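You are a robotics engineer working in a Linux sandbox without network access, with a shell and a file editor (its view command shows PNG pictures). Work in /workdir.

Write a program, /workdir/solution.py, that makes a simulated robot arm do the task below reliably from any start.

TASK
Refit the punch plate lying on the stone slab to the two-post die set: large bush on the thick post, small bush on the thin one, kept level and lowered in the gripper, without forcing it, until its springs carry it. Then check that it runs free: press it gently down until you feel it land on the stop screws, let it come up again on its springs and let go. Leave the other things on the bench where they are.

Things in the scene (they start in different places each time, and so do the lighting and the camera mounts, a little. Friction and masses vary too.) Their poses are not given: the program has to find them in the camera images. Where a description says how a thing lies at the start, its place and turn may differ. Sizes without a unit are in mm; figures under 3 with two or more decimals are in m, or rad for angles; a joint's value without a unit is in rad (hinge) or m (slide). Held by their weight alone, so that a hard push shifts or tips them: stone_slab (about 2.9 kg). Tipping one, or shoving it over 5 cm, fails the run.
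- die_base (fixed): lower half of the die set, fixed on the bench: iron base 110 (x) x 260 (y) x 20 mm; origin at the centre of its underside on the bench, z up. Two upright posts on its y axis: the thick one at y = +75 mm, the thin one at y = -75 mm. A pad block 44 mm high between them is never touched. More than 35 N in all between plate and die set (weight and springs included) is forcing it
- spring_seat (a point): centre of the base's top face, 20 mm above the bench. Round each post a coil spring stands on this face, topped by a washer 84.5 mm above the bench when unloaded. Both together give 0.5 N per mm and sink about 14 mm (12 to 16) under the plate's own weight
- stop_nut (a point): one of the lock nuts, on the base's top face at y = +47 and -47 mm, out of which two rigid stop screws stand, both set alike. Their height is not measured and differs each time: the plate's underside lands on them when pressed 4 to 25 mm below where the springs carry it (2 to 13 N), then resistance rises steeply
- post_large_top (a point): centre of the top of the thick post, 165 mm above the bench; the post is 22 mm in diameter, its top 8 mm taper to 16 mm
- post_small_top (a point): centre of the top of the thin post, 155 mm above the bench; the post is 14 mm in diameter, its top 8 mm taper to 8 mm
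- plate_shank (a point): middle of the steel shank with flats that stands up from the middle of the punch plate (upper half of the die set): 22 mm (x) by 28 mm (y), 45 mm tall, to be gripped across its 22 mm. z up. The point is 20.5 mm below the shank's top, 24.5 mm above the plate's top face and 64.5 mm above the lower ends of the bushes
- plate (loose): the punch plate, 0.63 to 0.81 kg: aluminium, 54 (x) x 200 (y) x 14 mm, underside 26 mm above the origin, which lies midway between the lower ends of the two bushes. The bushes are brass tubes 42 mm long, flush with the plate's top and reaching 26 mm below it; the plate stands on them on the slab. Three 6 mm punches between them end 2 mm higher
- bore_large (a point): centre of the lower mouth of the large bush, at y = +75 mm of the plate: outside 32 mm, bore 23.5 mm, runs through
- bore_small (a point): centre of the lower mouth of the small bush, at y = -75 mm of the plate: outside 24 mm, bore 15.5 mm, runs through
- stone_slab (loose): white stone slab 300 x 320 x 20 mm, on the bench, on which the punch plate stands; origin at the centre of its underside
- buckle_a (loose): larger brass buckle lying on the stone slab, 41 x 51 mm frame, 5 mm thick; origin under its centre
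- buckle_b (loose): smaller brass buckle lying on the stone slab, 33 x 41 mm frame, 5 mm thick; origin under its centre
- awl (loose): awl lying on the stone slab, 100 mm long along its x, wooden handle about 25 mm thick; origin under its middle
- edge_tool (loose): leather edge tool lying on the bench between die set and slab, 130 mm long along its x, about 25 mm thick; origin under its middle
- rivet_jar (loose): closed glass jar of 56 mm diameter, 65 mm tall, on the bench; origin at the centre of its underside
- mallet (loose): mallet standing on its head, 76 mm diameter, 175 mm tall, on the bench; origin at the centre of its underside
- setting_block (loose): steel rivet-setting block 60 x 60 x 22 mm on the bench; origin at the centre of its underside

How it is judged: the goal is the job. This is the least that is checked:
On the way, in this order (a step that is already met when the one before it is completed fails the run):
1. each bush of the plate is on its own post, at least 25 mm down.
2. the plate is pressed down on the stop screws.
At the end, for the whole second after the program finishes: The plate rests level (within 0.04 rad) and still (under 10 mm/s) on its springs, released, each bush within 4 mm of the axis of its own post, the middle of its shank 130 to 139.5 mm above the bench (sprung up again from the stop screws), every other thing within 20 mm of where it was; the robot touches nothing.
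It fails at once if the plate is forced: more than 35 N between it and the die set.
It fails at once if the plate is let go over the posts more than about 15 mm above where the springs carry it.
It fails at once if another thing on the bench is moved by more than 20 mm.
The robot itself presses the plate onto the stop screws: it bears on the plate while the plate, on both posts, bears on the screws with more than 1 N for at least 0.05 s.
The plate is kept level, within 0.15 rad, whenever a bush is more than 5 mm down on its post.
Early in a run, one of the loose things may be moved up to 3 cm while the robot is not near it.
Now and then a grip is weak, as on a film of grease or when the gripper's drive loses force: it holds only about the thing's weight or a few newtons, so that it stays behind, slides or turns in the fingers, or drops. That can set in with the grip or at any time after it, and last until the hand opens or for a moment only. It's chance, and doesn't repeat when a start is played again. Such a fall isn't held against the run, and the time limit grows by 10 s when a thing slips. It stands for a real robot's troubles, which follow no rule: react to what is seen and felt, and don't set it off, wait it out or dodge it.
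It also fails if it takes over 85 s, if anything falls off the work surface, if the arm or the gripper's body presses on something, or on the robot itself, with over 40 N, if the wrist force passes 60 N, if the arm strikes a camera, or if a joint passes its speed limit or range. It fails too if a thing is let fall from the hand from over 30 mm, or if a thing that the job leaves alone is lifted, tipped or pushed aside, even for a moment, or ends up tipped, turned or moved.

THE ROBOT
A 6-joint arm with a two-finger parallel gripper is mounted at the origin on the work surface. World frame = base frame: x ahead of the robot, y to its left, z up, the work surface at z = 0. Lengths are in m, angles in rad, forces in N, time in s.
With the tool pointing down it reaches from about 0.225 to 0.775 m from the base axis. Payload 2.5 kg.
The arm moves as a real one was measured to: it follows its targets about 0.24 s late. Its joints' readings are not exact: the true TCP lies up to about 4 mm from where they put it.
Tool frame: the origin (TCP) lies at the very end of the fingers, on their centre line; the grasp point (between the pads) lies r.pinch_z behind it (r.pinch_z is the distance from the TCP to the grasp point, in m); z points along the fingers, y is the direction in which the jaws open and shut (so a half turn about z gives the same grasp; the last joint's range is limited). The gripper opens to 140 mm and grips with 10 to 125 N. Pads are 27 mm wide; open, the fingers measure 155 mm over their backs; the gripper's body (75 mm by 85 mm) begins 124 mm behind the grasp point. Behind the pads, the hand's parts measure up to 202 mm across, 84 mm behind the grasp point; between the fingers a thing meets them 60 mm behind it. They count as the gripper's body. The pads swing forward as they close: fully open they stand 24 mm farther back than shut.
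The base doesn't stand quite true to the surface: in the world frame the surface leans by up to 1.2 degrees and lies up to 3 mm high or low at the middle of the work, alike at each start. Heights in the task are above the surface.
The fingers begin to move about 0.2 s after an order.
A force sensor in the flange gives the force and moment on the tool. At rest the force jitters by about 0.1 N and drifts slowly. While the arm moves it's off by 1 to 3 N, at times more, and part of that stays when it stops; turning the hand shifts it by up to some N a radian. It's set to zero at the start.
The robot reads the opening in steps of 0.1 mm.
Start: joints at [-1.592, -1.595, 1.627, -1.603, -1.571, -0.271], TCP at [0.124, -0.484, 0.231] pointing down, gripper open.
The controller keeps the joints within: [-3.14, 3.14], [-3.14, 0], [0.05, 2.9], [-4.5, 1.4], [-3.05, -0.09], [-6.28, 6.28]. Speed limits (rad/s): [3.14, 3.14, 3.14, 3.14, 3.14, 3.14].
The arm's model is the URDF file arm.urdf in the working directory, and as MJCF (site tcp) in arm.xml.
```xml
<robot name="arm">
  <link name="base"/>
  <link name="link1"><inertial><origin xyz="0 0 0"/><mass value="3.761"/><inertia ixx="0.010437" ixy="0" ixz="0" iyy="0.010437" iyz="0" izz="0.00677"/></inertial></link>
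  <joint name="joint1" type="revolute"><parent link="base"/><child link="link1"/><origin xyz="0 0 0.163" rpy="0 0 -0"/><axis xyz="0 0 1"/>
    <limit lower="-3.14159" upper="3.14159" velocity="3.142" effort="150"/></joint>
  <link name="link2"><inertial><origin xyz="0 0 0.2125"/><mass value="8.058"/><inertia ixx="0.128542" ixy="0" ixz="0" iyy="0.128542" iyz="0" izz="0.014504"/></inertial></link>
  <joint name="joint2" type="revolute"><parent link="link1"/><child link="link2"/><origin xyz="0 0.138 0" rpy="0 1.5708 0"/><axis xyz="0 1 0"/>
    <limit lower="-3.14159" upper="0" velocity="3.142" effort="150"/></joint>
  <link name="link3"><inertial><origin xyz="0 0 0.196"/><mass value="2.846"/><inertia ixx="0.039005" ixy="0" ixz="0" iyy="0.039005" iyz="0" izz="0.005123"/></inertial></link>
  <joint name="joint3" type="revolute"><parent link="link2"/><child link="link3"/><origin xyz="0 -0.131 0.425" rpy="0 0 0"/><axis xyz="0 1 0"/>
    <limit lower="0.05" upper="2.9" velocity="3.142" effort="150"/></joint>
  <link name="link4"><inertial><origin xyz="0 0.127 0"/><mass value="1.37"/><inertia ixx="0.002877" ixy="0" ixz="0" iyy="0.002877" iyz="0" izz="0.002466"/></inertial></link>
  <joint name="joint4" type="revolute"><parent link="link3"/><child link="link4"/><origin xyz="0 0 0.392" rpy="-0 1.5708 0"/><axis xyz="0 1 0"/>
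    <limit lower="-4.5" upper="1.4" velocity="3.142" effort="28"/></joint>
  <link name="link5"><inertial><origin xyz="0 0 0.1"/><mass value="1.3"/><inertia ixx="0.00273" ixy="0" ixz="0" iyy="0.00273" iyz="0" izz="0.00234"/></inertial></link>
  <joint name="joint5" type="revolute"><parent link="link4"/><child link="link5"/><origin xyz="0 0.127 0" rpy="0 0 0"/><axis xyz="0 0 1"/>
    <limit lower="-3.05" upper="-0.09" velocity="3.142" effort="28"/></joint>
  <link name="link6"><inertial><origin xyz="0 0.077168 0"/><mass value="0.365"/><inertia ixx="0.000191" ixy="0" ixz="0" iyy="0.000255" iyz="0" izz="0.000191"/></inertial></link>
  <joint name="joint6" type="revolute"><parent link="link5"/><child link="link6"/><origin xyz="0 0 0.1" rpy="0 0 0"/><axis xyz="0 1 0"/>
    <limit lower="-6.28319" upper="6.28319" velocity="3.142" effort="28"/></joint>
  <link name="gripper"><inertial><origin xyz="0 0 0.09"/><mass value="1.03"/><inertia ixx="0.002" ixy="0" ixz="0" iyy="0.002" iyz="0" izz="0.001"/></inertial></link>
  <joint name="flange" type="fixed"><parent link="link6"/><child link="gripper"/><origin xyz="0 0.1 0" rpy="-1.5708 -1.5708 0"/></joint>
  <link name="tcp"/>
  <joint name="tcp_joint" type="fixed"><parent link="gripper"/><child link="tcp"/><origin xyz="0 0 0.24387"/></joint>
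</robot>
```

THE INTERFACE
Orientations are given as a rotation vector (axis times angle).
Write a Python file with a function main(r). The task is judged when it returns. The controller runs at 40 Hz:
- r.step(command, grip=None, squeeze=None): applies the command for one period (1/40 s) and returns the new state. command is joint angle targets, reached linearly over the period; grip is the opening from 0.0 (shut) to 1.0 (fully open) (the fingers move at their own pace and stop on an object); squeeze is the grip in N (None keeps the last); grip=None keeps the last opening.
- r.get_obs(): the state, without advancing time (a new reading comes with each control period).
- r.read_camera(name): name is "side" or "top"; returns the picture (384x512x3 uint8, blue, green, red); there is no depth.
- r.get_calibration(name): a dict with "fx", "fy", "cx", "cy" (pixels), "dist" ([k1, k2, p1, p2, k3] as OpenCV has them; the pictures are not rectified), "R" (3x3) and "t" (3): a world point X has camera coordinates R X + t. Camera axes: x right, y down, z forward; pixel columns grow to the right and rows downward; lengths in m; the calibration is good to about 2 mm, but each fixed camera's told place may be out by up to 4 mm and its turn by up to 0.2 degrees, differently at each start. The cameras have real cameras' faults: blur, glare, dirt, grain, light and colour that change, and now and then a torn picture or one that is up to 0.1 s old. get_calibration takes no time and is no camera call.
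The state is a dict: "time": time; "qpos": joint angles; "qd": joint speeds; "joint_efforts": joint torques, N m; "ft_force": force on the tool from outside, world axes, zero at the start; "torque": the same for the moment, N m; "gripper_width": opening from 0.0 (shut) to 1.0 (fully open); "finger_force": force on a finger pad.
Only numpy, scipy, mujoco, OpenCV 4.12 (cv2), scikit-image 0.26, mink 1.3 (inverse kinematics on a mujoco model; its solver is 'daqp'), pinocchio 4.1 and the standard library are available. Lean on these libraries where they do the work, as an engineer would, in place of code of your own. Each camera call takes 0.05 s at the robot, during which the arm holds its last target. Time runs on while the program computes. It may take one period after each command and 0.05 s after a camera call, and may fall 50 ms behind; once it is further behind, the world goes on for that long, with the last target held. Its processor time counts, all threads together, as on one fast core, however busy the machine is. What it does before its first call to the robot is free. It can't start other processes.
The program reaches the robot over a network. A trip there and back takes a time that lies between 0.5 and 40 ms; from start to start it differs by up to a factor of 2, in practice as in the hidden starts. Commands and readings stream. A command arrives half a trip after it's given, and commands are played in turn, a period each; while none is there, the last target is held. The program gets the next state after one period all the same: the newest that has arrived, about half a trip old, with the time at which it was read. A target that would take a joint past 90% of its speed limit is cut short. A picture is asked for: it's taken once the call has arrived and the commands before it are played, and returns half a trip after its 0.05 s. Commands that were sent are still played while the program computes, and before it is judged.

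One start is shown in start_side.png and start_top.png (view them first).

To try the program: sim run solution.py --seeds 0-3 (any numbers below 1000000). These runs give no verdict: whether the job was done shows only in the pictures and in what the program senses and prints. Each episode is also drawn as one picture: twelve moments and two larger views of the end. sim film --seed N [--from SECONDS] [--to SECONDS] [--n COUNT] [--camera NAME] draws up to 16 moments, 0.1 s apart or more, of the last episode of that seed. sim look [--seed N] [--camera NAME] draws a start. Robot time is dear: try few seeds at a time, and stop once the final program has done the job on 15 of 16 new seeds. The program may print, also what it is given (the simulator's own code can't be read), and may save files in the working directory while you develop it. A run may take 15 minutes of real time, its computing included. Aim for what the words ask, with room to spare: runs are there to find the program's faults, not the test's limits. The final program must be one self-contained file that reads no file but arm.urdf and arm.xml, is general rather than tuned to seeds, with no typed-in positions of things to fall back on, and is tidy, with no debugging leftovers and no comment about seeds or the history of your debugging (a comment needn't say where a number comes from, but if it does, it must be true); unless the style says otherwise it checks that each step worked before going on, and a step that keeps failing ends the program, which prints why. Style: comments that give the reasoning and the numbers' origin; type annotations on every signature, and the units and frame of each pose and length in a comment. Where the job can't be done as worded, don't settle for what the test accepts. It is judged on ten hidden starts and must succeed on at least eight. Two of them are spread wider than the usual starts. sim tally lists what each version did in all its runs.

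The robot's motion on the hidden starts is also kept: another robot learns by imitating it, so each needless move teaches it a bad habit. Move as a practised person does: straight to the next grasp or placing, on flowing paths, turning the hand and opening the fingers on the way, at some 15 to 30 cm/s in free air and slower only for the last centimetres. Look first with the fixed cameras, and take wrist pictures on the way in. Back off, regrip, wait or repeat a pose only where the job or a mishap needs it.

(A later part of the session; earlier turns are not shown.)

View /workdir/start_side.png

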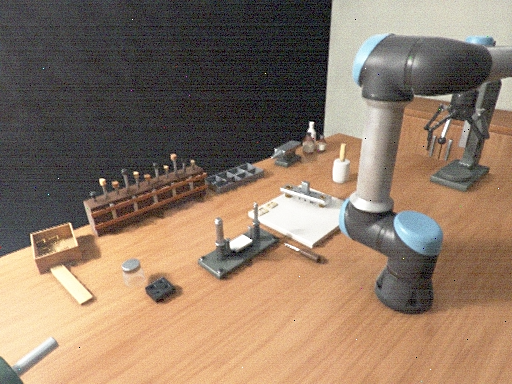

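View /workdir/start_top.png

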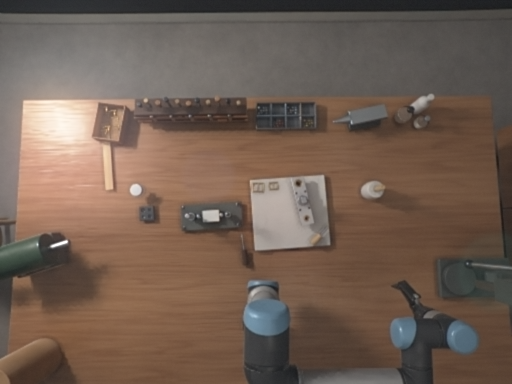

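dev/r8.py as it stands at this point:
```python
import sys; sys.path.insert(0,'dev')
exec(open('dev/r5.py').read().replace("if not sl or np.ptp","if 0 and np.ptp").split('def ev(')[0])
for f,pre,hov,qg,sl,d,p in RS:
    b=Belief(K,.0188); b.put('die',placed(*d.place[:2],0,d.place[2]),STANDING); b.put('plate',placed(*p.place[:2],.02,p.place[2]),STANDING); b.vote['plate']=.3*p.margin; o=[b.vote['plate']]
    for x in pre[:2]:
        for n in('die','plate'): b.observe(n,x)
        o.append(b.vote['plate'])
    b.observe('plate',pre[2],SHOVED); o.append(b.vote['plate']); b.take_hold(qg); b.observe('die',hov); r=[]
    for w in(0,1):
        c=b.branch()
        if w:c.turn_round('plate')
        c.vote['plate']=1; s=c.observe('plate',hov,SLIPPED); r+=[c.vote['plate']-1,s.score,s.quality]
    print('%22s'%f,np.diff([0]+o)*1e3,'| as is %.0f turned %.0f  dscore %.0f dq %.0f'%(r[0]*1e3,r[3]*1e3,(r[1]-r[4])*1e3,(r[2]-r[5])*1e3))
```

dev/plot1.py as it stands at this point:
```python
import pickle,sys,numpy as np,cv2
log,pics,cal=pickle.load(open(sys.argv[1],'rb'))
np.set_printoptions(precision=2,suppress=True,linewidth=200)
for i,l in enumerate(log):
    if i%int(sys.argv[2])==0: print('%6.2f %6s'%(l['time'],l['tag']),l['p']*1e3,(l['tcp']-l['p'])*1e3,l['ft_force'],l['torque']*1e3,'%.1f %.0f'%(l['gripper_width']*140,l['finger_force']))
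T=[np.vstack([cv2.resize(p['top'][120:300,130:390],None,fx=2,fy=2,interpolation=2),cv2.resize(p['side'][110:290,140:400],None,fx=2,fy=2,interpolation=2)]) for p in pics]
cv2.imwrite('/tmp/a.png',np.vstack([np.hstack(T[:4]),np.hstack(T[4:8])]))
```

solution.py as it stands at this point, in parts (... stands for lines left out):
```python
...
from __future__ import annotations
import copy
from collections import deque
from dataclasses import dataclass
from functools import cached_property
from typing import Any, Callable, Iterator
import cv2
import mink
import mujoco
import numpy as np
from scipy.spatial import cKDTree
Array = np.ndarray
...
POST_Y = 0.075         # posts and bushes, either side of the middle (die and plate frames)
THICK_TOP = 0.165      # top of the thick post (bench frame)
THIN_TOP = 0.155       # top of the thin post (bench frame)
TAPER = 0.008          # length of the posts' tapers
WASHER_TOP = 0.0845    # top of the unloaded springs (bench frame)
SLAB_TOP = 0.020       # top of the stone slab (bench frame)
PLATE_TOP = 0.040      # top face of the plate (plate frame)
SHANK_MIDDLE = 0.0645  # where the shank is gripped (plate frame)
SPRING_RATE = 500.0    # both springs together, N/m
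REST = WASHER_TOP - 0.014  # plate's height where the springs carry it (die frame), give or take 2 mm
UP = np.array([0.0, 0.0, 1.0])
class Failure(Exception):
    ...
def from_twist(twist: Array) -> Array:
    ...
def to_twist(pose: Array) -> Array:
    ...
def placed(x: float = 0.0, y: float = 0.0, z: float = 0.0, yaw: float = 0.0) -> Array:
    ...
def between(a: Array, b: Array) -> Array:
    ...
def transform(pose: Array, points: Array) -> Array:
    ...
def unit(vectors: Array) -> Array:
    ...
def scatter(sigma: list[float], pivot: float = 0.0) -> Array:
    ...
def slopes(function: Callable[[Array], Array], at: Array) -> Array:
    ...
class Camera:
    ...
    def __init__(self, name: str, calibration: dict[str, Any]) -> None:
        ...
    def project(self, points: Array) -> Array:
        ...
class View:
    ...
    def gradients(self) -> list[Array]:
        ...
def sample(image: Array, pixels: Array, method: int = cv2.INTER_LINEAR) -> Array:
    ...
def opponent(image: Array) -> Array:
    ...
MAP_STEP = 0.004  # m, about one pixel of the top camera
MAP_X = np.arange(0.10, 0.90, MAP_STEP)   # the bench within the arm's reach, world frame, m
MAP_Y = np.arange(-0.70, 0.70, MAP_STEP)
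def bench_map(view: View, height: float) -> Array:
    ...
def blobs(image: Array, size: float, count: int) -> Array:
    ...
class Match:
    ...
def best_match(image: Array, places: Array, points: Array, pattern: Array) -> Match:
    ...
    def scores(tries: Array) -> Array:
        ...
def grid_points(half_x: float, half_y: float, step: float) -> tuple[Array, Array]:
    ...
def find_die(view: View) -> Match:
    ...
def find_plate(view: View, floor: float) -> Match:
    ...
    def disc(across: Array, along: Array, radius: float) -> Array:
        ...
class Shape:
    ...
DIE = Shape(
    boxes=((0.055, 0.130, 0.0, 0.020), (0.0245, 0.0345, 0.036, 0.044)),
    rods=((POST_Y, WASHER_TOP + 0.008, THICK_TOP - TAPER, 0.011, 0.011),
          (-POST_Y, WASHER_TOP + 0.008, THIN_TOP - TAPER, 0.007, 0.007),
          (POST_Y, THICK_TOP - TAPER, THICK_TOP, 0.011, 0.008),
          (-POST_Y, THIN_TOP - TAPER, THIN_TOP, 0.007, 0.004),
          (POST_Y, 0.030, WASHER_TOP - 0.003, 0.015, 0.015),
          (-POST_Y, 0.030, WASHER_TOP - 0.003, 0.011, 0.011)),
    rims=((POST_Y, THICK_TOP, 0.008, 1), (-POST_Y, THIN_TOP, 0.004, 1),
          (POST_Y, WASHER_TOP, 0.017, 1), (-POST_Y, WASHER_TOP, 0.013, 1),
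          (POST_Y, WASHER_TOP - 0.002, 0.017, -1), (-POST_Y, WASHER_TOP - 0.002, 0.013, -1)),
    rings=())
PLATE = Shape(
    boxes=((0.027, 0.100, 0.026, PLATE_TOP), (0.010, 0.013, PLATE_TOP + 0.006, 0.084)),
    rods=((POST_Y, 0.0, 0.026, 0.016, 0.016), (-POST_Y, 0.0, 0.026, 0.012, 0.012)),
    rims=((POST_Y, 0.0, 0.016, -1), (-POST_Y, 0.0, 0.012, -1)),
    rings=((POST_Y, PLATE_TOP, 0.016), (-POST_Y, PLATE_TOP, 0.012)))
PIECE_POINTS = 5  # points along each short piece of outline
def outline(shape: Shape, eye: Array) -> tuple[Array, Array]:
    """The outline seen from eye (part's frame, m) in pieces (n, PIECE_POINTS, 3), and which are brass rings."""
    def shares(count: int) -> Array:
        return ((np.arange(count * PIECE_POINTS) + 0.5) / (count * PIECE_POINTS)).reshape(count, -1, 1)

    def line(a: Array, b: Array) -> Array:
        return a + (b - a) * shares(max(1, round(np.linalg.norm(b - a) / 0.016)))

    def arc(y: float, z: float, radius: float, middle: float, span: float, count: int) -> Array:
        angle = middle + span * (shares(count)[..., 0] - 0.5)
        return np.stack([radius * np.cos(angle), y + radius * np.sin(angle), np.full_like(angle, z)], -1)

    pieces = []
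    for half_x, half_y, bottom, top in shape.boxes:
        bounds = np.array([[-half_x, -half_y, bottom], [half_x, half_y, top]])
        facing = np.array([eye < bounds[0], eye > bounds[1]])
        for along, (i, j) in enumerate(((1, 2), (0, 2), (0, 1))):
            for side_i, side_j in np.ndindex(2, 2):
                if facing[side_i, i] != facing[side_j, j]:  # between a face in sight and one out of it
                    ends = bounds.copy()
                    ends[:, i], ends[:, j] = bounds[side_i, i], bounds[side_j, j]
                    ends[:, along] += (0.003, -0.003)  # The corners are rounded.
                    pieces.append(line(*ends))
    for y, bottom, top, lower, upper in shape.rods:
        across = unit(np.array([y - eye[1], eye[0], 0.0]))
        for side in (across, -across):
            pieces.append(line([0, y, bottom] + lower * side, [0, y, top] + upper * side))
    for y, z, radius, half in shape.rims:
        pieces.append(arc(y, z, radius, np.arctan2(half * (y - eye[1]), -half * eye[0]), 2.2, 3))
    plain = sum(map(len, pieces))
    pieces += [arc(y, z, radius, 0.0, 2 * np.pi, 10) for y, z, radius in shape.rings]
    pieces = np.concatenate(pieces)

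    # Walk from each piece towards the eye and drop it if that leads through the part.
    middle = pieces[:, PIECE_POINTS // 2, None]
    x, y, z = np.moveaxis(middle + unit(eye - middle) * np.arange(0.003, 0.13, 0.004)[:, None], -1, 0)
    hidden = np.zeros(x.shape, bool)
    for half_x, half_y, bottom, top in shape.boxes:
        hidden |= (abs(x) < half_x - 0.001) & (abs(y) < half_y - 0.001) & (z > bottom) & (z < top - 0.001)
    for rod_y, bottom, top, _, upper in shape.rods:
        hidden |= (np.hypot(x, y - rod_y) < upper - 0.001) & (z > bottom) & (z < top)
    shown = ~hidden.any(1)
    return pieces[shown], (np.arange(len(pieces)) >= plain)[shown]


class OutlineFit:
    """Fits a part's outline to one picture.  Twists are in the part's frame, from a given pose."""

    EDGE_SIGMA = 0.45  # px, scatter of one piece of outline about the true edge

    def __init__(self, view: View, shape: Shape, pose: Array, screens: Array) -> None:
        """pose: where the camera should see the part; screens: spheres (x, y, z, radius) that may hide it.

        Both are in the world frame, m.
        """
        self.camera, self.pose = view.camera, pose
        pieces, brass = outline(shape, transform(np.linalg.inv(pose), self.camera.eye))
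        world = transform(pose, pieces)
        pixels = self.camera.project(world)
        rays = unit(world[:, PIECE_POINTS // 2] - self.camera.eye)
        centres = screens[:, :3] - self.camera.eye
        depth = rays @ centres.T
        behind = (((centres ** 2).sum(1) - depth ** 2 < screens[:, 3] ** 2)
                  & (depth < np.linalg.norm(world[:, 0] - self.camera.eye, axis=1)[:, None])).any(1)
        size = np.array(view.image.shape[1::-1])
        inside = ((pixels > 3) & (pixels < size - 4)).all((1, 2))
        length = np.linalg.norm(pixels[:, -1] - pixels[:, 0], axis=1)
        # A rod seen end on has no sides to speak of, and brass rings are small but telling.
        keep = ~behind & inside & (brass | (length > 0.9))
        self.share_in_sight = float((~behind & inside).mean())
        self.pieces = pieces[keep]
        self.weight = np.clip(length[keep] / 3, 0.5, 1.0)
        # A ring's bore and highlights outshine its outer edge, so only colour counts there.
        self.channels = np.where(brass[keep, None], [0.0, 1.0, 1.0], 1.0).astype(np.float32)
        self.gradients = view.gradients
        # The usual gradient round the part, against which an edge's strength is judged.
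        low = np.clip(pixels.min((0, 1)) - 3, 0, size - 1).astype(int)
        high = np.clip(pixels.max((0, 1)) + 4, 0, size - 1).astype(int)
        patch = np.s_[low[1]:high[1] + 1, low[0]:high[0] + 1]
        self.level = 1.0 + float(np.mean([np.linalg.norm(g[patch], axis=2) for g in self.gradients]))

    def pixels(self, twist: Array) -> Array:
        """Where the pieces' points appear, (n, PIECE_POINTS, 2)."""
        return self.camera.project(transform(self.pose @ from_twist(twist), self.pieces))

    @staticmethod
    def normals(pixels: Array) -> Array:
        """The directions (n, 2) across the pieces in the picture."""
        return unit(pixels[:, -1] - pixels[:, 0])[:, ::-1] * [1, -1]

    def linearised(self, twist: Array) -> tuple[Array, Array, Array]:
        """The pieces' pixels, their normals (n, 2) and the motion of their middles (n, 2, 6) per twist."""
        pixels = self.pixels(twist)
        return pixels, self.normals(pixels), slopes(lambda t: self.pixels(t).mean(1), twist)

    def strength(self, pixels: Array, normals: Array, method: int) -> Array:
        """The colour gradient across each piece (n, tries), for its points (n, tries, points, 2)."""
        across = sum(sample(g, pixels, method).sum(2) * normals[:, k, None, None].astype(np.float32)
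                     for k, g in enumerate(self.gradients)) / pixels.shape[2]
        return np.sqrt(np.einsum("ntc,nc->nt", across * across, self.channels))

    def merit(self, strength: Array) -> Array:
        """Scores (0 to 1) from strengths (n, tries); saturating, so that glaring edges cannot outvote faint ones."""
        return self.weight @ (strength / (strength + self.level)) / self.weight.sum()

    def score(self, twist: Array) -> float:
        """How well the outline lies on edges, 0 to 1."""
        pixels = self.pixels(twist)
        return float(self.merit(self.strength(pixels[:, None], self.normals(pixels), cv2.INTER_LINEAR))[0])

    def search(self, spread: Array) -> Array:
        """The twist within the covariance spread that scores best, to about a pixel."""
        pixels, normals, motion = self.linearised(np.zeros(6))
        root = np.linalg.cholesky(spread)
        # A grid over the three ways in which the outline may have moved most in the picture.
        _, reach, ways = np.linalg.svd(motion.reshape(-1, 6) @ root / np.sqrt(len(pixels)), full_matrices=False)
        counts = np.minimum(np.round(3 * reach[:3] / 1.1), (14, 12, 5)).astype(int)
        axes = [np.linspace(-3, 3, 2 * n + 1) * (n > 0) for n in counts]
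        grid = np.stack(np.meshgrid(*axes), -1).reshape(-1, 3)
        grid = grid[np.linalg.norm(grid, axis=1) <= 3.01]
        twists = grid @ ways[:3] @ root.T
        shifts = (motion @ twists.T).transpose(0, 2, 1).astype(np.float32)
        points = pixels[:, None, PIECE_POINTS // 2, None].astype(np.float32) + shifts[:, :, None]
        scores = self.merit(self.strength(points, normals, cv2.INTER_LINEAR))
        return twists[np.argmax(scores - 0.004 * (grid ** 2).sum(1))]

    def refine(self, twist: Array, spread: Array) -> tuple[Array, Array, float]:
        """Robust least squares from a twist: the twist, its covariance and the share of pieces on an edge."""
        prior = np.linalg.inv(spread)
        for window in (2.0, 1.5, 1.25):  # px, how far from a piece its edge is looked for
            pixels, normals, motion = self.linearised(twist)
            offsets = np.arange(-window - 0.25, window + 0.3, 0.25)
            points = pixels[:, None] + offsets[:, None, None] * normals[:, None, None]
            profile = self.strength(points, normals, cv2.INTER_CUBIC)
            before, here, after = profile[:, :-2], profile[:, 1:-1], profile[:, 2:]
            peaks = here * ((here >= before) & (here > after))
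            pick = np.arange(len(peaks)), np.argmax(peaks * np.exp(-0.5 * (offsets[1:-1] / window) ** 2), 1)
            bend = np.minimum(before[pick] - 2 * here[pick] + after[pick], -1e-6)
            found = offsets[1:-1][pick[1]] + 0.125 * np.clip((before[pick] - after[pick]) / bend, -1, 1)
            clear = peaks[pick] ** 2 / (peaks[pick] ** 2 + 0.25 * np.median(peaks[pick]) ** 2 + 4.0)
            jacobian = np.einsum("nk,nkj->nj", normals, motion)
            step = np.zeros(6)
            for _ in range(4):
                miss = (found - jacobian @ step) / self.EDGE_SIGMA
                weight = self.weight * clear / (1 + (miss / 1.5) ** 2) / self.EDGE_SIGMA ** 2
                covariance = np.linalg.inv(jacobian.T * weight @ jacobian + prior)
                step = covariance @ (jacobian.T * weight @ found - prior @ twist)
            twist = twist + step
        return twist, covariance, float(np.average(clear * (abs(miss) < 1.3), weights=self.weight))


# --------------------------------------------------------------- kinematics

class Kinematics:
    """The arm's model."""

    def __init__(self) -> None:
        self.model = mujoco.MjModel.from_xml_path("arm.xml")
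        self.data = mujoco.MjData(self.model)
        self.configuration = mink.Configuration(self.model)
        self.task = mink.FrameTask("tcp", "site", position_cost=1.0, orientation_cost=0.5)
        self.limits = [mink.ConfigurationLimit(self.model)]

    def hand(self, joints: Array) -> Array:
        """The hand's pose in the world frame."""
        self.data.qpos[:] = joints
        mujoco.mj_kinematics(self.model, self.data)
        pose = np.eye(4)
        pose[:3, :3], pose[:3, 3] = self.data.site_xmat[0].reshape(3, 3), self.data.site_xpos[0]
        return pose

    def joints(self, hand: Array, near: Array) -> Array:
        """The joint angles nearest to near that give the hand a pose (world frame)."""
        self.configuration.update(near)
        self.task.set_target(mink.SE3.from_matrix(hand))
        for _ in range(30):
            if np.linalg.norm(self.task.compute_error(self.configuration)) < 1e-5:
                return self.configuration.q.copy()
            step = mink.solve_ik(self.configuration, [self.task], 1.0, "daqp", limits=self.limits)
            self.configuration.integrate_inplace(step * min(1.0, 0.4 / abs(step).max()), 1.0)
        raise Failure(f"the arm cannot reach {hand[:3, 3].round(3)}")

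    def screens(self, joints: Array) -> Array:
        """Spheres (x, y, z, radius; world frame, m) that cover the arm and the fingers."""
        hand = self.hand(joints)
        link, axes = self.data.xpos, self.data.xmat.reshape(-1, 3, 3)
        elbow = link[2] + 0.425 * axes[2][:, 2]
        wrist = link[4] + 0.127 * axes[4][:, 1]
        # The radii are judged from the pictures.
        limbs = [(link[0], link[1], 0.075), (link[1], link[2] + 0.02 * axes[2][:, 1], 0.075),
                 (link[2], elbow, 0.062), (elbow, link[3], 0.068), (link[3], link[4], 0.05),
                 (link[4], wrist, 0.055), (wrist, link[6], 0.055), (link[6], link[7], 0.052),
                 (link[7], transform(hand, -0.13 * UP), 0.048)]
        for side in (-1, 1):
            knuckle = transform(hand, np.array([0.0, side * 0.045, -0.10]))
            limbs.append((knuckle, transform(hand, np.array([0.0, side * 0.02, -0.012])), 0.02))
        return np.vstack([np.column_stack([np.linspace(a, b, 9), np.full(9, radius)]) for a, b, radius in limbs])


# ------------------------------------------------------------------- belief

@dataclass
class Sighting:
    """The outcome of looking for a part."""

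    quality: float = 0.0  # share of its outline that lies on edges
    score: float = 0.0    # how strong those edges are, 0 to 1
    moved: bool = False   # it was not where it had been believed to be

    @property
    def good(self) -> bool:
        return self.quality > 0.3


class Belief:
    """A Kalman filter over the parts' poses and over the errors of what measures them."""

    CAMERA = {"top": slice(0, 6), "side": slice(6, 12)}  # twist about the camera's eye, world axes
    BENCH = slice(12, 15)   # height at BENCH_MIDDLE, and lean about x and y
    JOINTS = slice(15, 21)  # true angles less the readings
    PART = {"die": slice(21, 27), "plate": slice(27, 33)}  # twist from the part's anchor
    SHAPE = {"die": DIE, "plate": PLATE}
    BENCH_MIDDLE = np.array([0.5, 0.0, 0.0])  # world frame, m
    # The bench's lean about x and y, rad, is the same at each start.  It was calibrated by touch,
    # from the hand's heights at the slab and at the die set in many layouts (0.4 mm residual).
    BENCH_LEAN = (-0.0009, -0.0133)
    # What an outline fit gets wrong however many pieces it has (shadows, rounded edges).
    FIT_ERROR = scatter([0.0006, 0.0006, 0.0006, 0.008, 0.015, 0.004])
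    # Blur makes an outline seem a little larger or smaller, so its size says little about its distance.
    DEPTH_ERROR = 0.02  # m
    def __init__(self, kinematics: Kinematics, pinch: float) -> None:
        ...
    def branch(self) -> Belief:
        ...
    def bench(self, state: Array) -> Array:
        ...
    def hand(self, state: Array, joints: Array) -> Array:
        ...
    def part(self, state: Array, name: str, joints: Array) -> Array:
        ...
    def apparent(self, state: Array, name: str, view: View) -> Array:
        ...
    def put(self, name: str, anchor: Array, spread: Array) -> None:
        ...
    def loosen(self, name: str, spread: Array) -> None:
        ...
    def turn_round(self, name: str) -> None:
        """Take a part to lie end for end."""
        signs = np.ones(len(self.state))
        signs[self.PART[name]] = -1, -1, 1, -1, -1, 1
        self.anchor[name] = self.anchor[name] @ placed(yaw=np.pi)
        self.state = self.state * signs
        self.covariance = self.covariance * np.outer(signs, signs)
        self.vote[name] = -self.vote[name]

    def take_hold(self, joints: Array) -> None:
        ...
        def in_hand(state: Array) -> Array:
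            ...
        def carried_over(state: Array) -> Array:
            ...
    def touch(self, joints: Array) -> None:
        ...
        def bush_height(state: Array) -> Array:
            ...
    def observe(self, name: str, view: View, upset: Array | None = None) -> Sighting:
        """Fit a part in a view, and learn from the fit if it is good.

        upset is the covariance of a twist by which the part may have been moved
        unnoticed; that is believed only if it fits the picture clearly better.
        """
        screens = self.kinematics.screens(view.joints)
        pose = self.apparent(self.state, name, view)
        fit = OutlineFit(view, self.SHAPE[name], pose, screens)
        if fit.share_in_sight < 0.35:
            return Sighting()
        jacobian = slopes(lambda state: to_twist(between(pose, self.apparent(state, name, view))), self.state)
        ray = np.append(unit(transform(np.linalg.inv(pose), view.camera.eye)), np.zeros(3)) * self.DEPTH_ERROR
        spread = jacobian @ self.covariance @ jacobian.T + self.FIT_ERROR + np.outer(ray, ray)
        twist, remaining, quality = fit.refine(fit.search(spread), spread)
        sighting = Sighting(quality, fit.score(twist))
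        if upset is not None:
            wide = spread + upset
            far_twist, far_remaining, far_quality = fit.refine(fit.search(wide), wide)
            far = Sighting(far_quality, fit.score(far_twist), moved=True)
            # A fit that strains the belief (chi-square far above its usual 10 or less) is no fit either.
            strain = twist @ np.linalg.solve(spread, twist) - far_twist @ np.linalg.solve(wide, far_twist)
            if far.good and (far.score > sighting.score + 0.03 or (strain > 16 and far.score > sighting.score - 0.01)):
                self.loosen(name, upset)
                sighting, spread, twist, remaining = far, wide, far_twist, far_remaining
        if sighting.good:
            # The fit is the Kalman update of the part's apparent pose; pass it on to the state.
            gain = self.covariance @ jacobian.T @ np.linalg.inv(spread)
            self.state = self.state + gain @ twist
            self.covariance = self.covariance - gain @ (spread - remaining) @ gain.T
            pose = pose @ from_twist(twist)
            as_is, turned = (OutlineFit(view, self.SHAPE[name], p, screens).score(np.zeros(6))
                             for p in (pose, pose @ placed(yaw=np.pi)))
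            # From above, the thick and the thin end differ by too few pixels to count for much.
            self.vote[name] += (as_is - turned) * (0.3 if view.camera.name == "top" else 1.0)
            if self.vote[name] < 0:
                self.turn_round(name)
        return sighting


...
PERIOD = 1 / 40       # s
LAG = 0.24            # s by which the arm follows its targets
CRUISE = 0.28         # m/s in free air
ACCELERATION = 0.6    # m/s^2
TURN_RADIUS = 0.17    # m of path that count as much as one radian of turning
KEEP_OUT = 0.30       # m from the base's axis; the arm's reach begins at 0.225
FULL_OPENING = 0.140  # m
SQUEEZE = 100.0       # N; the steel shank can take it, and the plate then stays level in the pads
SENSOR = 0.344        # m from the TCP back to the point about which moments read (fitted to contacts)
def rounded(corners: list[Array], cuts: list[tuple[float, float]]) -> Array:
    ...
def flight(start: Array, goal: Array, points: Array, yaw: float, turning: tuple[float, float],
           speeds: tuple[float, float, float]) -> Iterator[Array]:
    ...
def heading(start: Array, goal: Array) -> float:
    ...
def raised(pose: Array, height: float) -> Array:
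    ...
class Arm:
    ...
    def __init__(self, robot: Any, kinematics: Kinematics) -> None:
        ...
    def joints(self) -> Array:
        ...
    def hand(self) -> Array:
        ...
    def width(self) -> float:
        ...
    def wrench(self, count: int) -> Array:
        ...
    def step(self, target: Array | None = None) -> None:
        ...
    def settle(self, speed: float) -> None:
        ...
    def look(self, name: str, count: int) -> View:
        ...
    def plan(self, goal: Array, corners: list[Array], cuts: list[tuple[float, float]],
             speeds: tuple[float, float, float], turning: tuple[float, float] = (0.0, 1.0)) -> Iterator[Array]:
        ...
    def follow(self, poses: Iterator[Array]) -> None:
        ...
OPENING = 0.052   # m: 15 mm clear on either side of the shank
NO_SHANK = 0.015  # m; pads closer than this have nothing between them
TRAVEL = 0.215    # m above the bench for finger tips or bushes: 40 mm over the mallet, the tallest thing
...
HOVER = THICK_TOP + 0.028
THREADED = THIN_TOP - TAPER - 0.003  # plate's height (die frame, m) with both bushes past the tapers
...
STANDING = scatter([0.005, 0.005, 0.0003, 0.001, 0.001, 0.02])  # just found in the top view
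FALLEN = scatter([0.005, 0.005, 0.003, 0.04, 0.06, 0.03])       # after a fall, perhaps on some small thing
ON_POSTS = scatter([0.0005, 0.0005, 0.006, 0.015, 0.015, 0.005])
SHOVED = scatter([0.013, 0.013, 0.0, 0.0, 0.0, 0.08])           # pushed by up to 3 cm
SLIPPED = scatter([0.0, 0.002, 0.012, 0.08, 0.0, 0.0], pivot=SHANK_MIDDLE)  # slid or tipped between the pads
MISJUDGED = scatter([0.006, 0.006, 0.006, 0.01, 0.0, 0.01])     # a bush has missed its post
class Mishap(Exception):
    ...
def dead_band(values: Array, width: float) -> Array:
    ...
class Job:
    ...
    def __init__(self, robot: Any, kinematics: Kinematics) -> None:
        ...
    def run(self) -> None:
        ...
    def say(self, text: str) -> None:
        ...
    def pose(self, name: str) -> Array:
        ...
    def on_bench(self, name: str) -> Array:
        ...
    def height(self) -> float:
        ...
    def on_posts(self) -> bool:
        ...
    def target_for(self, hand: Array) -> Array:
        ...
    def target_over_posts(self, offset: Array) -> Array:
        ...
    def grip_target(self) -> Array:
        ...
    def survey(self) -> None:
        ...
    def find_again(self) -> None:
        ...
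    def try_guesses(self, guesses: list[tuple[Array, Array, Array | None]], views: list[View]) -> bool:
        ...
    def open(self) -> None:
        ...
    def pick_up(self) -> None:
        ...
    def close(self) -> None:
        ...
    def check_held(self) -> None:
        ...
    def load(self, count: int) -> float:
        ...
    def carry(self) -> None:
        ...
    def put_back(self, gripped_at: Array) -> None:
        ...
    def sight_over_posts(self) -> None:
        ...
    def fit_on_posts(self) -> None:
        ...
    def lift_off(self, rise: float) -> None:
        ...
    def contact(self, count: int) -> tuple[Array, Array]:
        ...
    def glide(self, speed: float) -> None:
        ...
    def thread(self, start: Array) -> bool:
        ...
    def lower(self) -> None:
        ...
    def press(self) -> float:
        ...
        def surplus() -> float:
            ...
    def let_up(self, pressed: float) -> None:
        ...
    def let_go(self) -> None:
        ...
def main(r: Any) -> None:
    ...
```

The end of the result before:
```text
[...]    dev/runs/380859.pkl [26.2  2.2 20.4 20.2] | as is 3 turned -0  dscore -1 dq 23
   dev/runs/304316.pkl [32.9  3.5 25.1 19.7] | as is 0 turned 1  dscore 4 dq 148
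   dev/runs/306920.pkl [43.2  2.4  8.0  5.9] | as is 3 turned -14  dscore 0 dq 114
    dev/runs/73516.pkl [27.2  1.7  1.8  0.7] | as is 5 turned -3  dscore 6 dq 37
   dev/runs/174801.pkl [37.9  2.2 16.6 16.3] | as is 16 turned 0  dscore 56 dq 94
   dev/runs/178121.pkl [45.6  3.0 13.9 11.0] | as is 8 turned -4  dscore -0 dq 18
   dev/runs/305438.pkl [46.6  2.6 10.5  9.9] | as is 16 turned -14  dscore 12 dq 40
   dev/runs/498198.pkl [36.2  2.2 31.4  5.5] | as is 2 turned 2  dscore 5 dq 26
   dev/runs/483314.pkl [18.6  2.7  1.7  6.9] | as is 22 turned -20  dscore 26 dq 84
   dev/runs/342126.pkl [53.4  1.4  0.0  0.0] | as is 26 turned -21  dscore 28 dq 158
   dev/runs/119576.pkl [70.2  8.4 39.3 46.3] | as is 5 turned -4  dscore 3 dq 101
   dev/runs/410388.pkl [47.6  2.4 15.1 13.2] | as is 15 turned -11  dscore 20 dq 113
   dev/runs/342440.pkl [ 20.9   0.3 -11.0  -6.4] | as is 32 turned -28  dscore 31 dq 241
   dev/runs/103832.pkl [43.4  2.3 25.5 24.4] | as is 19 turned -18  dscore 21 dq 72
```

```bash
cd /workdir; python - <<'E'
s=open('solution.py').read()
def rep(a,b,n=1):
    global s
    assert s.count(a)>=1,a
    s=s.replace(a,b)
def cut(a,b,new):
    global s
    i=s.index(a);j=s.index(b,i); s=s[:i]+new+s[j:]
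cut("            pose = pose @ from_twist(twist)\n            as_is","            if self.vote[name] < 0",'''            # Give the part end for end the same chance to fit, and let the better fit vote.
            rival = OutlineFit(view, self.SHAPE[name], pose @ placed(yaw=np.pi), screens)
            signs = self.HALF_TURN
            rival_twist, _, rival_quality = rival.refine(twist * signs, spread * np.outer(signs, signs))
            lead = sighting.score - rival.score(rival_twist) + 0.15 * (sighting.quality - rival_quality)
            # From above, the thick and the thin end differ by too few pixels to count for much.
            self.vote[name] += lead * (0.3 if view.camera.name == "top" else 1.0)
''')
rep("signs[self.PART[name]] = -1, -1, 1, -1, -1, 1","signs[self.PART[name]] = self.HALF_TURN")
rep('''    BENCH_MIDDLE = np''','''    HALF_TURN = np.array([-1, -1, 1, -1, -1, 1])  # what a half turn of the part's frame does to a twist
    BENCH_MIDDLE = np''')
rep("DEPTH_ERROR = 0.02  # m","DEPTH_ERROR = 0.015  # m")
open('solution.py','w').write(s)
E
OMP_NUM_THREADS=1 python dev/r8.py & OMP_NUM_THREADS=1 python dev/t6.py > /tmp/o6 & OMP_NUM_THREADS=1 python dev/r5.py >/tmp/o5; wait; cat /tmp/o5; grep -o '^...\|votes [0-9. ]*\[[^]]*\] [-0-9.]*' /tmp/o6 | paste - - | awk '{print $1,$3,$4,$NF}' | paste - - - - -
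```

```text
  dev/runs0/353405.pkl [42.0  3.0 45.4 44.7] | as is 19 turned -19  dscore 5 dq 91
  dev/runs0/143624.pkl [31.7  4.8 20.9 22.4] | as is 60 turned -57  dscore 35 dq 151
   dev/runs0/22367.pkl [28.1  4.3 13.6 16.2] | as is 79 turned -79  dscore 46 dq 218
  dev/runs0/213869.pkl [30.3  7.4  8.3 10.0] | as is 24 turned -24  dscore 15 dq 71
  dev/runs0/235626.pkl [42.7  0.4 26.3 34.4] | as is 49 turned -59  dscore 29 dq 188
  dev/runs0/263597.pkl [40.8  6.0 26.8 33.0] | as is 4 turned -7  dscore -0 dq 48
   dev/runs0/18264.pkl [52.6  5.2 24.6 29.4] | as is 73 turned -71  dscore 43 dq 187
  dev/runs0/205560.pkl [19.8  6.9 43.2 36.8] | as is 29 turned -26  dscore 10 dq 126
   dev/runs0/90534.pkl [48.5  1.3 22.5 15.1] | as is 63 turned -63  dscore 38 dq 166
  dev/runs0/315755.pkl [28.9 -0.4 36.5 33.4] | as is 16 turned -11  dscore 7 dq 60
   dev/runs0/55286.pkl [40.7 -0.1 -9.0 -5.1] | as is 61 turned -60  dscore 27 dq 223
  dev/runs0/369751.pkl [9.8 1.9 0.0 0.0] | as is -68 turned 47  dscore -54 dq -88
  dev/runs0/101194.pkl [26.0  6.9 36.3 38.9] | as is 15 turned -17  dscore 5 dq 65
  dev/runs0/280204.pkl [31.5  0.4 37.0 42.0] | as is -0 turned -2  dscore -7 dq 45
    dev/runs/22367.pkl [28.1  4.3 13.6 14.8] | as is 83 turned -81  dscore 50 dq 209
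    dev/runs/55286.pkl [40.7 -0.1 -9.0 -2.2] | as is 28 turned -26  dscore 22 dq 29
    dev/runs/15899.pkl [31.7  2.6 38.8 40.8] | as is 27 turned -27  dscore 10 dq 112
   dev/runs/285919.pkl [45.5  6.0 21.7 12.8] | as is 55 turned -57  dscore 36 dq 136
   dev/runs/369751.pkl [9.8 1.9 0.0 0.0] | as is -62 turned 52  dscore -34 dq -188
   dev/runs/310831.pkl [54.8  2.8 24.1 30.7] | as is 45 turned -45  dscore 23 dq 149
   dev/runs/420158.pkl [23.5 10.0 24.1 28.2] | as is 24 turned -26  dscore 14 dq 77
   dev/runs/225706.pkl [32.8  3.2 14.6 11.5] | as is 25 turned -25  dscore 19 dq 57
    dev/runs/97545.pkl [49.8  8.0 23.7 17.1] | as is 25 turned -27  dscore 7 dq 130
     dev/runs/2521.pkl [50.1  3.4 29.6 32.6] | as is 29 turned -30  dscore 12 dq 115
   dev/runs/162087.pkl [24.3  0.5 13.7  9.7] | as is 6 turned -6  dscore -1 dq 49
   dev/runs/380859.pkl [26.2  6.8 35.2 36.2] | as is 9 turned -2  dscore -1 dq 23
   dev/runs/304316.pkl [32.9  8.3 28.6 21.7] | as is 23 turned -23  dscore 5 dq 122
   dev/runs/306920.pkl [43.2  7.7 17.0 16.3] | as is 9 turned 1  dscore -3 dq 101
    dev/runs/73516.pkl [27.2  3.2  2.8 -1.4] | as is 11 turned -11  dscore 6 dq 36
   dev/runs/174801.pkl [37.9  6.2 28.0 21.8] | as is 26 turned 11  dscore 55 dq -1
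   dev/runs/178121.pkl [45.6  4.3 34.1 29.1] | as is 3 turned -2  dscore -1 dq 17
   dev/runs/305438.pkl [46.6 10.1 12.5 20.6] | as is 21 turned -18  dscore 12 dq 54
   dev/runs/498198.pkl [36.2  7.0 37.5  2.0] | as is -0 turned 1  dscore 10 dq -83
   dev/runs/483314.pkl [18.6  3.9 -1.6  1.6] | as is 37 turned -36  dscore 25 dq 74
   dev/runs/342126.pkl [53.4  1.2  0.0  0.0] | as is 52 turned -51  dscore 28 dq 152
   dev/runs/119576.pkl [70.2 11.6 58.5 77.3] | as is 18 turned -18  dscore 3 dq 101
   dev/runs/410388.pkl [47.6  4.4 27.4 23.4] | as is 36 turned -35  dscore 20 dq 104
   dev/runs/342440.pkl [ 20.9  -0.2 -16.2  27.5] | as is 66 turned -65  dscore 32 dq 224
   dev/runs/103832.pkl [43.4  7.8 56.8 45.2] | as is 35 turned -35  dscore 21 dq 98
new 25 mean [0.1 0.2 0.6 0.2] sd [0.7 0.7 0.8 0.7] max r 2.0 minvote 46
[0.5 1.0 0.5 1.0 1.8 1.7 1.3 1.0 1.0 0.8 0.2 1.0 0.4 0.4 0.2 0.6 2.0 1.0 0.4 1.2 1.7 0.5 1.1 0.4 0.1]
flip 25 mean [0.2 0.4 0.6 0.4] sd [0.7 0.7 0.8 0.7] max r 2.2 minvote 49
old 25 mean [0.3 0.3 0.5 0.3] sd [0.7 0.7 0.8 0.7] max r 2.4 minvote 33
[0.9 1.0 0.6 0.9 1.5 1.6 1.3 1.1 1.0 1.5 0.3 1.1 0.3 0.5 0.1 0.8 2.4 1.0 0.2 1.1 1.5 0.2 1.1 0.7 0.0]
11 0.104 0.005 -0.30	100 0.106 0.069 -0.28	101 0.078 0.087 0.06	102 0.102 0.040 -0.12	103 0.098 0.109 0.21
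104 0.095 0.046 -0.22	105 0.095 0.055 -0.00	106 0.027 0.081 -0.02	107 0.063 0.055 0.13	108 0.086 0.079 -0.09
109 0.073 0.136 -0.10	110 0.052 0.051 -0.00	111 0.074 0.079 0.09	112 0.099 0.025 -0.30	113 0.093 0.082 0.07
114 0.080 0.071 0.13	115 0.063 0.061 0.19	116 0.107 0.007 0.28	117 0.081 0.052 -0.09	118 0.068 0.042 -0.18
119 0.086 0.041 -0.21	120 0.118 0.064 0.08	121 0.081 0.065 0.05	122 0.090 0.066 -0.18	123 0.060 0.067 -0.19
124 0.062 0.073 0.13	125 0.103 0.057 -0.16	126 0.085 0.070 0.28	127 0.069 0.035 0.25	128 0.060 0.080 -0.06
129 0.048 0.062 0.24	130 0.049 0.084 -0.06	131 0.075 0.071 -0.21	132 0.075 0.082 0.22	133 0.070 0.024 0.05
134 0.070 0.085 0.16	135 0.043 0.047 0.28	136 0.081 0.063 -0.07	137 0.081 0.068 0.08	138 0.078 0.052 0.26
139 0.095 0.044 -0.26	140 0.089 0.063 -0.17	141 0.067 0.089 -0.18	142 0.072 0.073 0.28	143 0.071 0.053 0.10
144 0.071 0.073 -0.24	145 0.090 0.083 -0.17	146 0.079 0.108 -0.10	147 0.067 0.063 0.04
```

```bash
cd /workdir; python - <<'E'
import ast
src=open('solution.py').read(); t=ast.parse(src)
for n in ast.walk(t):
    if isinstance(n,ast.FunctionDef) and (n.returns is None or any(a.annotation is None and a.arg!='self' for a in n.args.args)): print('unannotated',n.name)
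print([w for w in('DBG','dbg','TRACE','seed') if w in src])
E
sim run solution.py --seeds 5000-5007 | grep -v 'drawn\|printed'; sim run solution.py --seeds 5008-5015 | grep -v 'drawn\|printed'
```

```text
[]
seed 5000: ran (19.38 s, 0.11 s of it while the program computed)
  peaks (forces smoothed over 0.04 s; joint_speed as a share of its limit): {'wrist_N': 11.47, 'joint_speed': 0.28}
      0.3 s  found the die set and the plate
      5.1 s  gripped the shank
     11.2 s  both bushes are on their posts
     13.6 s  the springs carry the plate
     16.0 s  landed on the stop screws, 11 mm further down
     18.1 s  done: the plate runs free, its shank 138.2 mm high
seed 5001: ran (20.87 s, 0.13 s of it while the program computed)
  peaks (forces smoothed over 0.04 s; joint_speed as a share of its limit): {'wrist_N': 12.75, 'joint_speed': 0.5}
      0.3 s  found the die set and the plate
      5.3 s  gripped the shank
     12.2 s  both bushes are on their posts
     14.4 s  the springs carry the plate
     17.5 s  landed on the stop screws, 15 mm further down
     19.6 s  done: the plate runs free, its shank 134.9 mm high
seed 5002: ran (20.96 s, 0.12 s of it while the program computed)
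  peaks (forces smoothed over 0.04 s; joint_speed as a share of its limit): {'wrist_N': 14.83, 'joint_speed': 0.31}
      0.3 s  found the die set and the plate
      3.6 s  gripped the shank
      4.8 s  the grip gave way in the lift: looking for the plate
      5.8 s  gripped the shank
     13.3 s  both bushes are on their posts
     15.4 s  the springs carry the plate
     17.7 s  landed on the stop screws, 11 mm further down
     19.7 s  done: the plate runs free, its shank 134.8 mm high
seed 5003: ran (19.51 s, 0.14 s of it while the program computed)
  peaks (forces smoothed over 0.04 s; joint_speed as a share of its limit): {'wrist_N': 11.58, 'joint_speed': 0.36}
      0.3 s  found the die set and the plate
      3.8 s  gripped the shank
     10.5 s  both bushes are on their posts
     12.8 s  the springs carry the plate
     16.2 s  landed on the stop screws, 15 mm further down
     18.2 s  done: the plate runs free, its shank 135.5 mm high
seed 5004: ran (20.29 s, 0.1 s of it while the program computed)
  peaks (forces smoothed over 0.04 s; joint_speed as a share of its limit): {'wrist_N': 13.76, 'joint_speed': 0.24}
      0.3 s  found the die set and the plate
      4.5 s  gripped the shank
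     10.1 s  both bushes are on their posts
     12.4 s  the springs carry the plate
     16.8 s  landed on the stop screws, 19 mm further down
     19.0 s  done: the plate runs free, its shank 133.5 mm high
seed 5005: ran (17.47 s, 0.11 s of it while the program computed)
  peaks (forces smoothed over 0.04 s; joint_speed as a share of its limit): {'wrist_N': 13.3, 'joint_speed': 0.23}
      0.3 s  found the die set and the plate
      5.1 s  gripped the shank
     10.8 s  both bushes are on their posts
     13.1 s  the springs carry the plate
     14.5 s  landed on the stop screws, 7 mm further down
     16.2 s  done: the plate runs free, its shank 135.0 mm high
seed 5006: ran (19.07 s, 0.12 s of it while the program computed)
  peaks (forces smoothed over 0.04 s; joint_speed as a share of its limit): {'wrist_N': 13.64, 'joint_speed': 0.27}
      0.3 s  found the die set and the plate
      4.0 s  gripped the shank
     10.1 s  both bushes are on their posts
     12.2 s  the springs carry the plate
     15.7 s  landed on the stop screws, 16 mm further down
     17.8 s  done: the plate runs free, its shank 135.4 mm high
seed 5007: ran (19.51 s, 0.14 s of it while the program computed)
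  peaks (forces smoothed over 0.04 s; joint_speed as a share of its limit): {'wrist_N': 10.55, 'joint_speed': 0.5}
      0.3 s  found the die set and the plate
      5.2 s  gripped the shank
     11.9 s  both bushes are on their posts
     14.3 s  the springs carry the plate
     16.4 s  landed on the stop screws, 10 mm further down
     18.2 s  done: the plate runs free, its shank 133.9 mm high
8 run
seed 5008: ran (19.78 s, 0.12 s of it while the program computed)
  peaks (forces smoothed over 0.04 s; joint_speed as a share of its limit): {'wrist_N': 10.87, 'joint_speed': 0.39}
      0.3 s  found the die set and the plate
      4.1 s  gripped the shank
      4.7 s  the grip gave way in the lift: looking for the plate
      5.8 s  gripped the shank
     12.4 s  both bushes are on their posts
     14.8 s  the springs carry the plate
     16.6 s  landed on the stop screws, 9 mm further down
     18.5 s  done: the plate runs free, its shank 133.3 mm high
seed 5009: ran (19.23 s, 0.12 s of it while the program computed)
  peaks (forces smoothed over 0.04 s; joint_speed as a share of its limit): {'wrist_N': 14.5, 'joint_speed': 0.25}
      0.3 s  found the die set and the plate
      5.7 s  gripped the shank
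     12.1 s  both bushes are on their posts
     14.2 s  the springs carry the plate
     16.1 s  landed on the stop screws, 9 mm further down
     17.9 s  done: the plate runs free, its shank 135.6 mm high
seed 5010: ran (20.08 s, 0.12 s of it while the program computed)
  peaks (forces smoothed over 0.04 s; joint_speed as a share of its limit): {'wrist_N': 12.57, 'joint_speed': 0.39}
      0.3 s  found the die set and the plate
      5.5 s  gripped the shank
     11.7 s  both bushes are on their posts
     14.0 s  the springs carry the plate
     16.8 s  landed on the stop screws, 13 mm further down
     18.8 s  done: the plate runs free, its shank 135.6 mm high
seed 5011: ran (20.34 s, 0.1 s of it while the program computed)
  peaks (forces smoothed over 0.04 s; joint_speed as a share of its limit): {'wrist_N': 13.75, 'joint_speed': 0.36}
      0.3 s  found the die set and the plate
      4.2 s  gripped the shank
     10.7 s  both bushes are on their posts
     13.0 s  the springs carry the plate
     16.8 s  landed on the stop screws, 16 mm further down
     19.0 s  done: the plate runs free, its shank 133.3 mm high
seed 5012: ran (20.69 s, 0.1 s of it while the program computed)
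  peaks (forces smoothed over 0.04 s; joint_speed as a share of its limit): {'wrist_N': 14.74, 'joint_speed': 0.5}
      0.3 s  found the die set and the plate
      4.2 s  gripped the shank
     11.0 s  both bushes are on their posts
     13.3 s  the springs carry the plate
     17.2 s  landed on the stop screws, 17 mm further down
     19.4 s  done: the plate runs free, its shank 134.3 mm high
seed 5013: ran (20.96 s, 0.12 s of it while the program computed)
  peaks (forces smoothed over 0.04 s; joint_speed as a share of its limit): {'wrist_N': 15.83, 'joint_speed': 0.38}
      0.3 s  found the die set and the plate
      3.8 s  gripped the shank
      9.8 s  both bushes are on their posts
     12.3 s  the springs carry the plate
     17.4 s  landed on the stop screws, 20 mm further down
     19.7 s  done: the plate runs free, its shank 133.8 mm high
seed 5014: ran (17.67 s, 0.12 s of it while the program computed)
  peaks (forces smoothed over 0.04 s; joint_speed as a share of its limit): {'wrist_N': 13.09, 'joint_speed': 0.29}
      0.3 s  found the die set and the plate
      3.8 s  gripped the shank
     10.3 s  both bushes are on their posts
     12.6 s  the springs carry the plate
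     14.5 s  landed on the stop screws, 9 mm further down
     16.4 s  done: the plate runs free, its shank 135.7 mm high
seed 5015: ran (19.19 s, 0.12 s of it while the program computed)
  peaks (forces smoothed over 0.04 s; joint_speed as a share of its limit): {'wrist_N': 11.97, 'joint_speed': 0.48}
      0.3 s  found the die set and the plate
      5.0 s  gripped the shank
     11.2 s  both bushes are on their posts
     13.4 s  the springs carry the plate
     15.9 s  landed on the stop screws, 12 mm further down
     17.9 s  done: the plate runs free, its shank 135.1 mm high
8 run
```

```bash
cd /workdir; python - <<'E'
import cv2,glob,numpy as np
T=[]
for s in range(5000,5016):
    im=cv2.imread(glob.glob(f'pics/film_*_{s}.png')[0])
    a=cv2.resize(im[:225,:300],(600,450),interpolation=cv2.INTER_CUBIC)[150:370,110:450]; b=im[675:,600:][150:370,110:450]
    t=np.hstack([a,b]); cv2.putText(t,str(s),(3,16),0,.6,(0,255,0),2); T.append(t)
T+=[T[0]*0]*2
cv2.imwrite('/tmp/a.png',np.vstack([np.hstack(T[i:i+3]) for i in range(0,18,3)]))
E
sim tally solution.py | tail -8; rm -rf __pycache__
```

View /tmp/a.png

```text
version 1, dev/capture.py: 2 runs, on seeds 0-1; peak wrist force 0 N, highest fall 0 mm, largest shift of a thing to be left alone 0 mm
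version 2, dev/capture.py: 72 runs, on seeds 0-23,100-147; peak wrist force 0 N, highest fall 0 mm, largest shift of a thing to be left alone 0 mm
version 3, dev/exp1.py: 1 runs, on seeds 0; peak wrist force 8 N, highest fall 0 mm, largest shift of a thing to be left alone 0 mm
version 4, dev/rec.py: 14 runs, on seeds 0-13; peak wrist force 18 N, highest fall 0 mm, largest shift of a thing to be left alone 0 mm
version 5, dev/rec.py: 26 runs, on seeds 2,10-11,14-29,105-106,109,116,133,146; peak wrist force 22 N, highest fall 165 mm, largest shift of a thing to be left alone 78 mm
version 6, solution.py as it stands: 16 runs, on seeds 5000-5015; peak wrist force 16 N, highest fall 0 mm, largest shift of a thing to be left alone 0 mm
```

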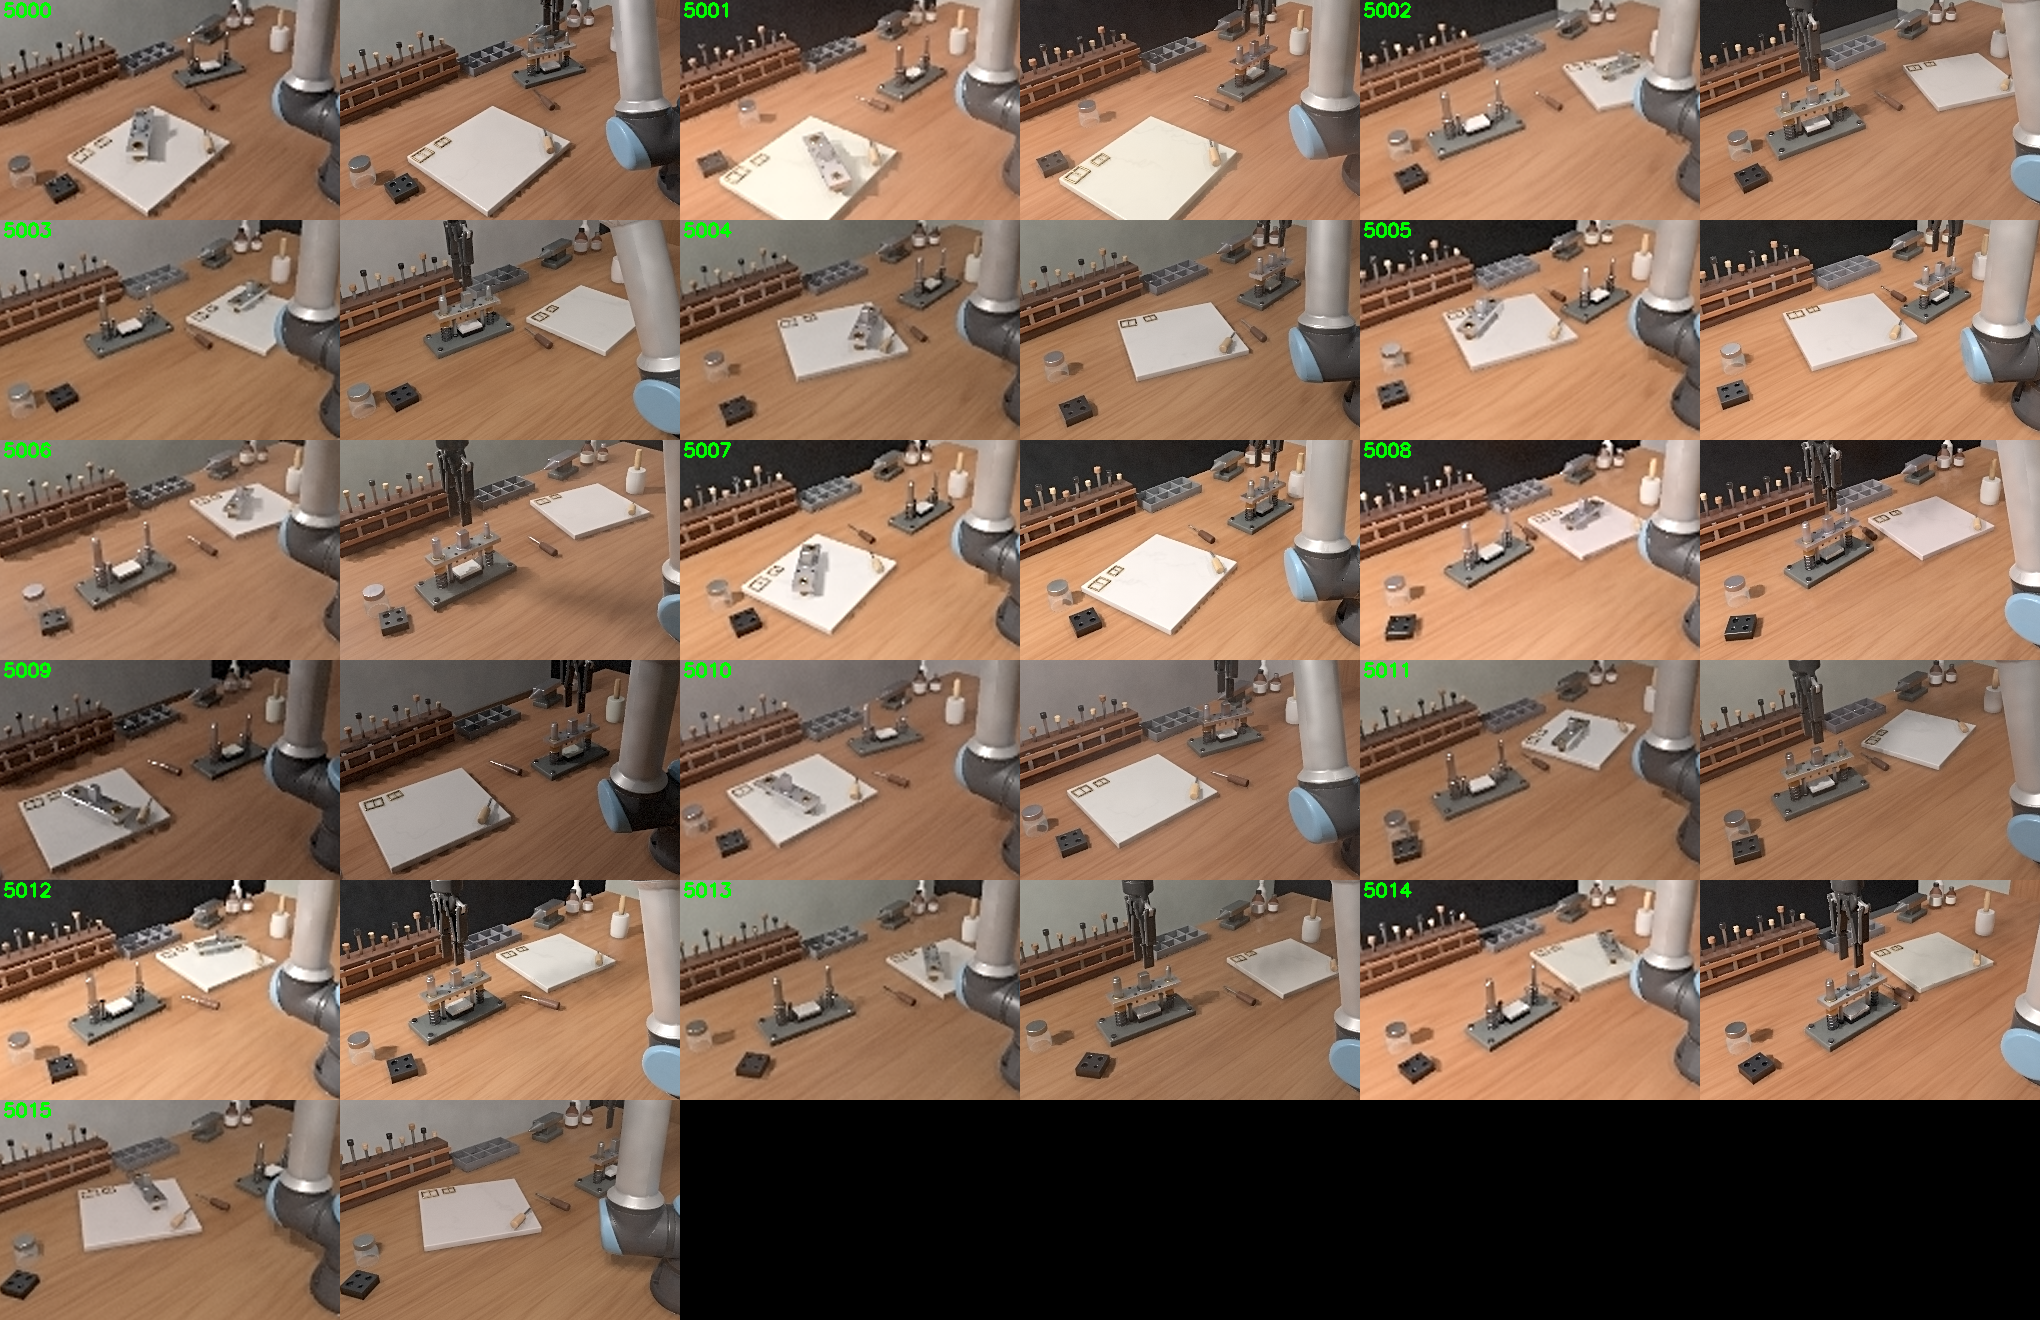

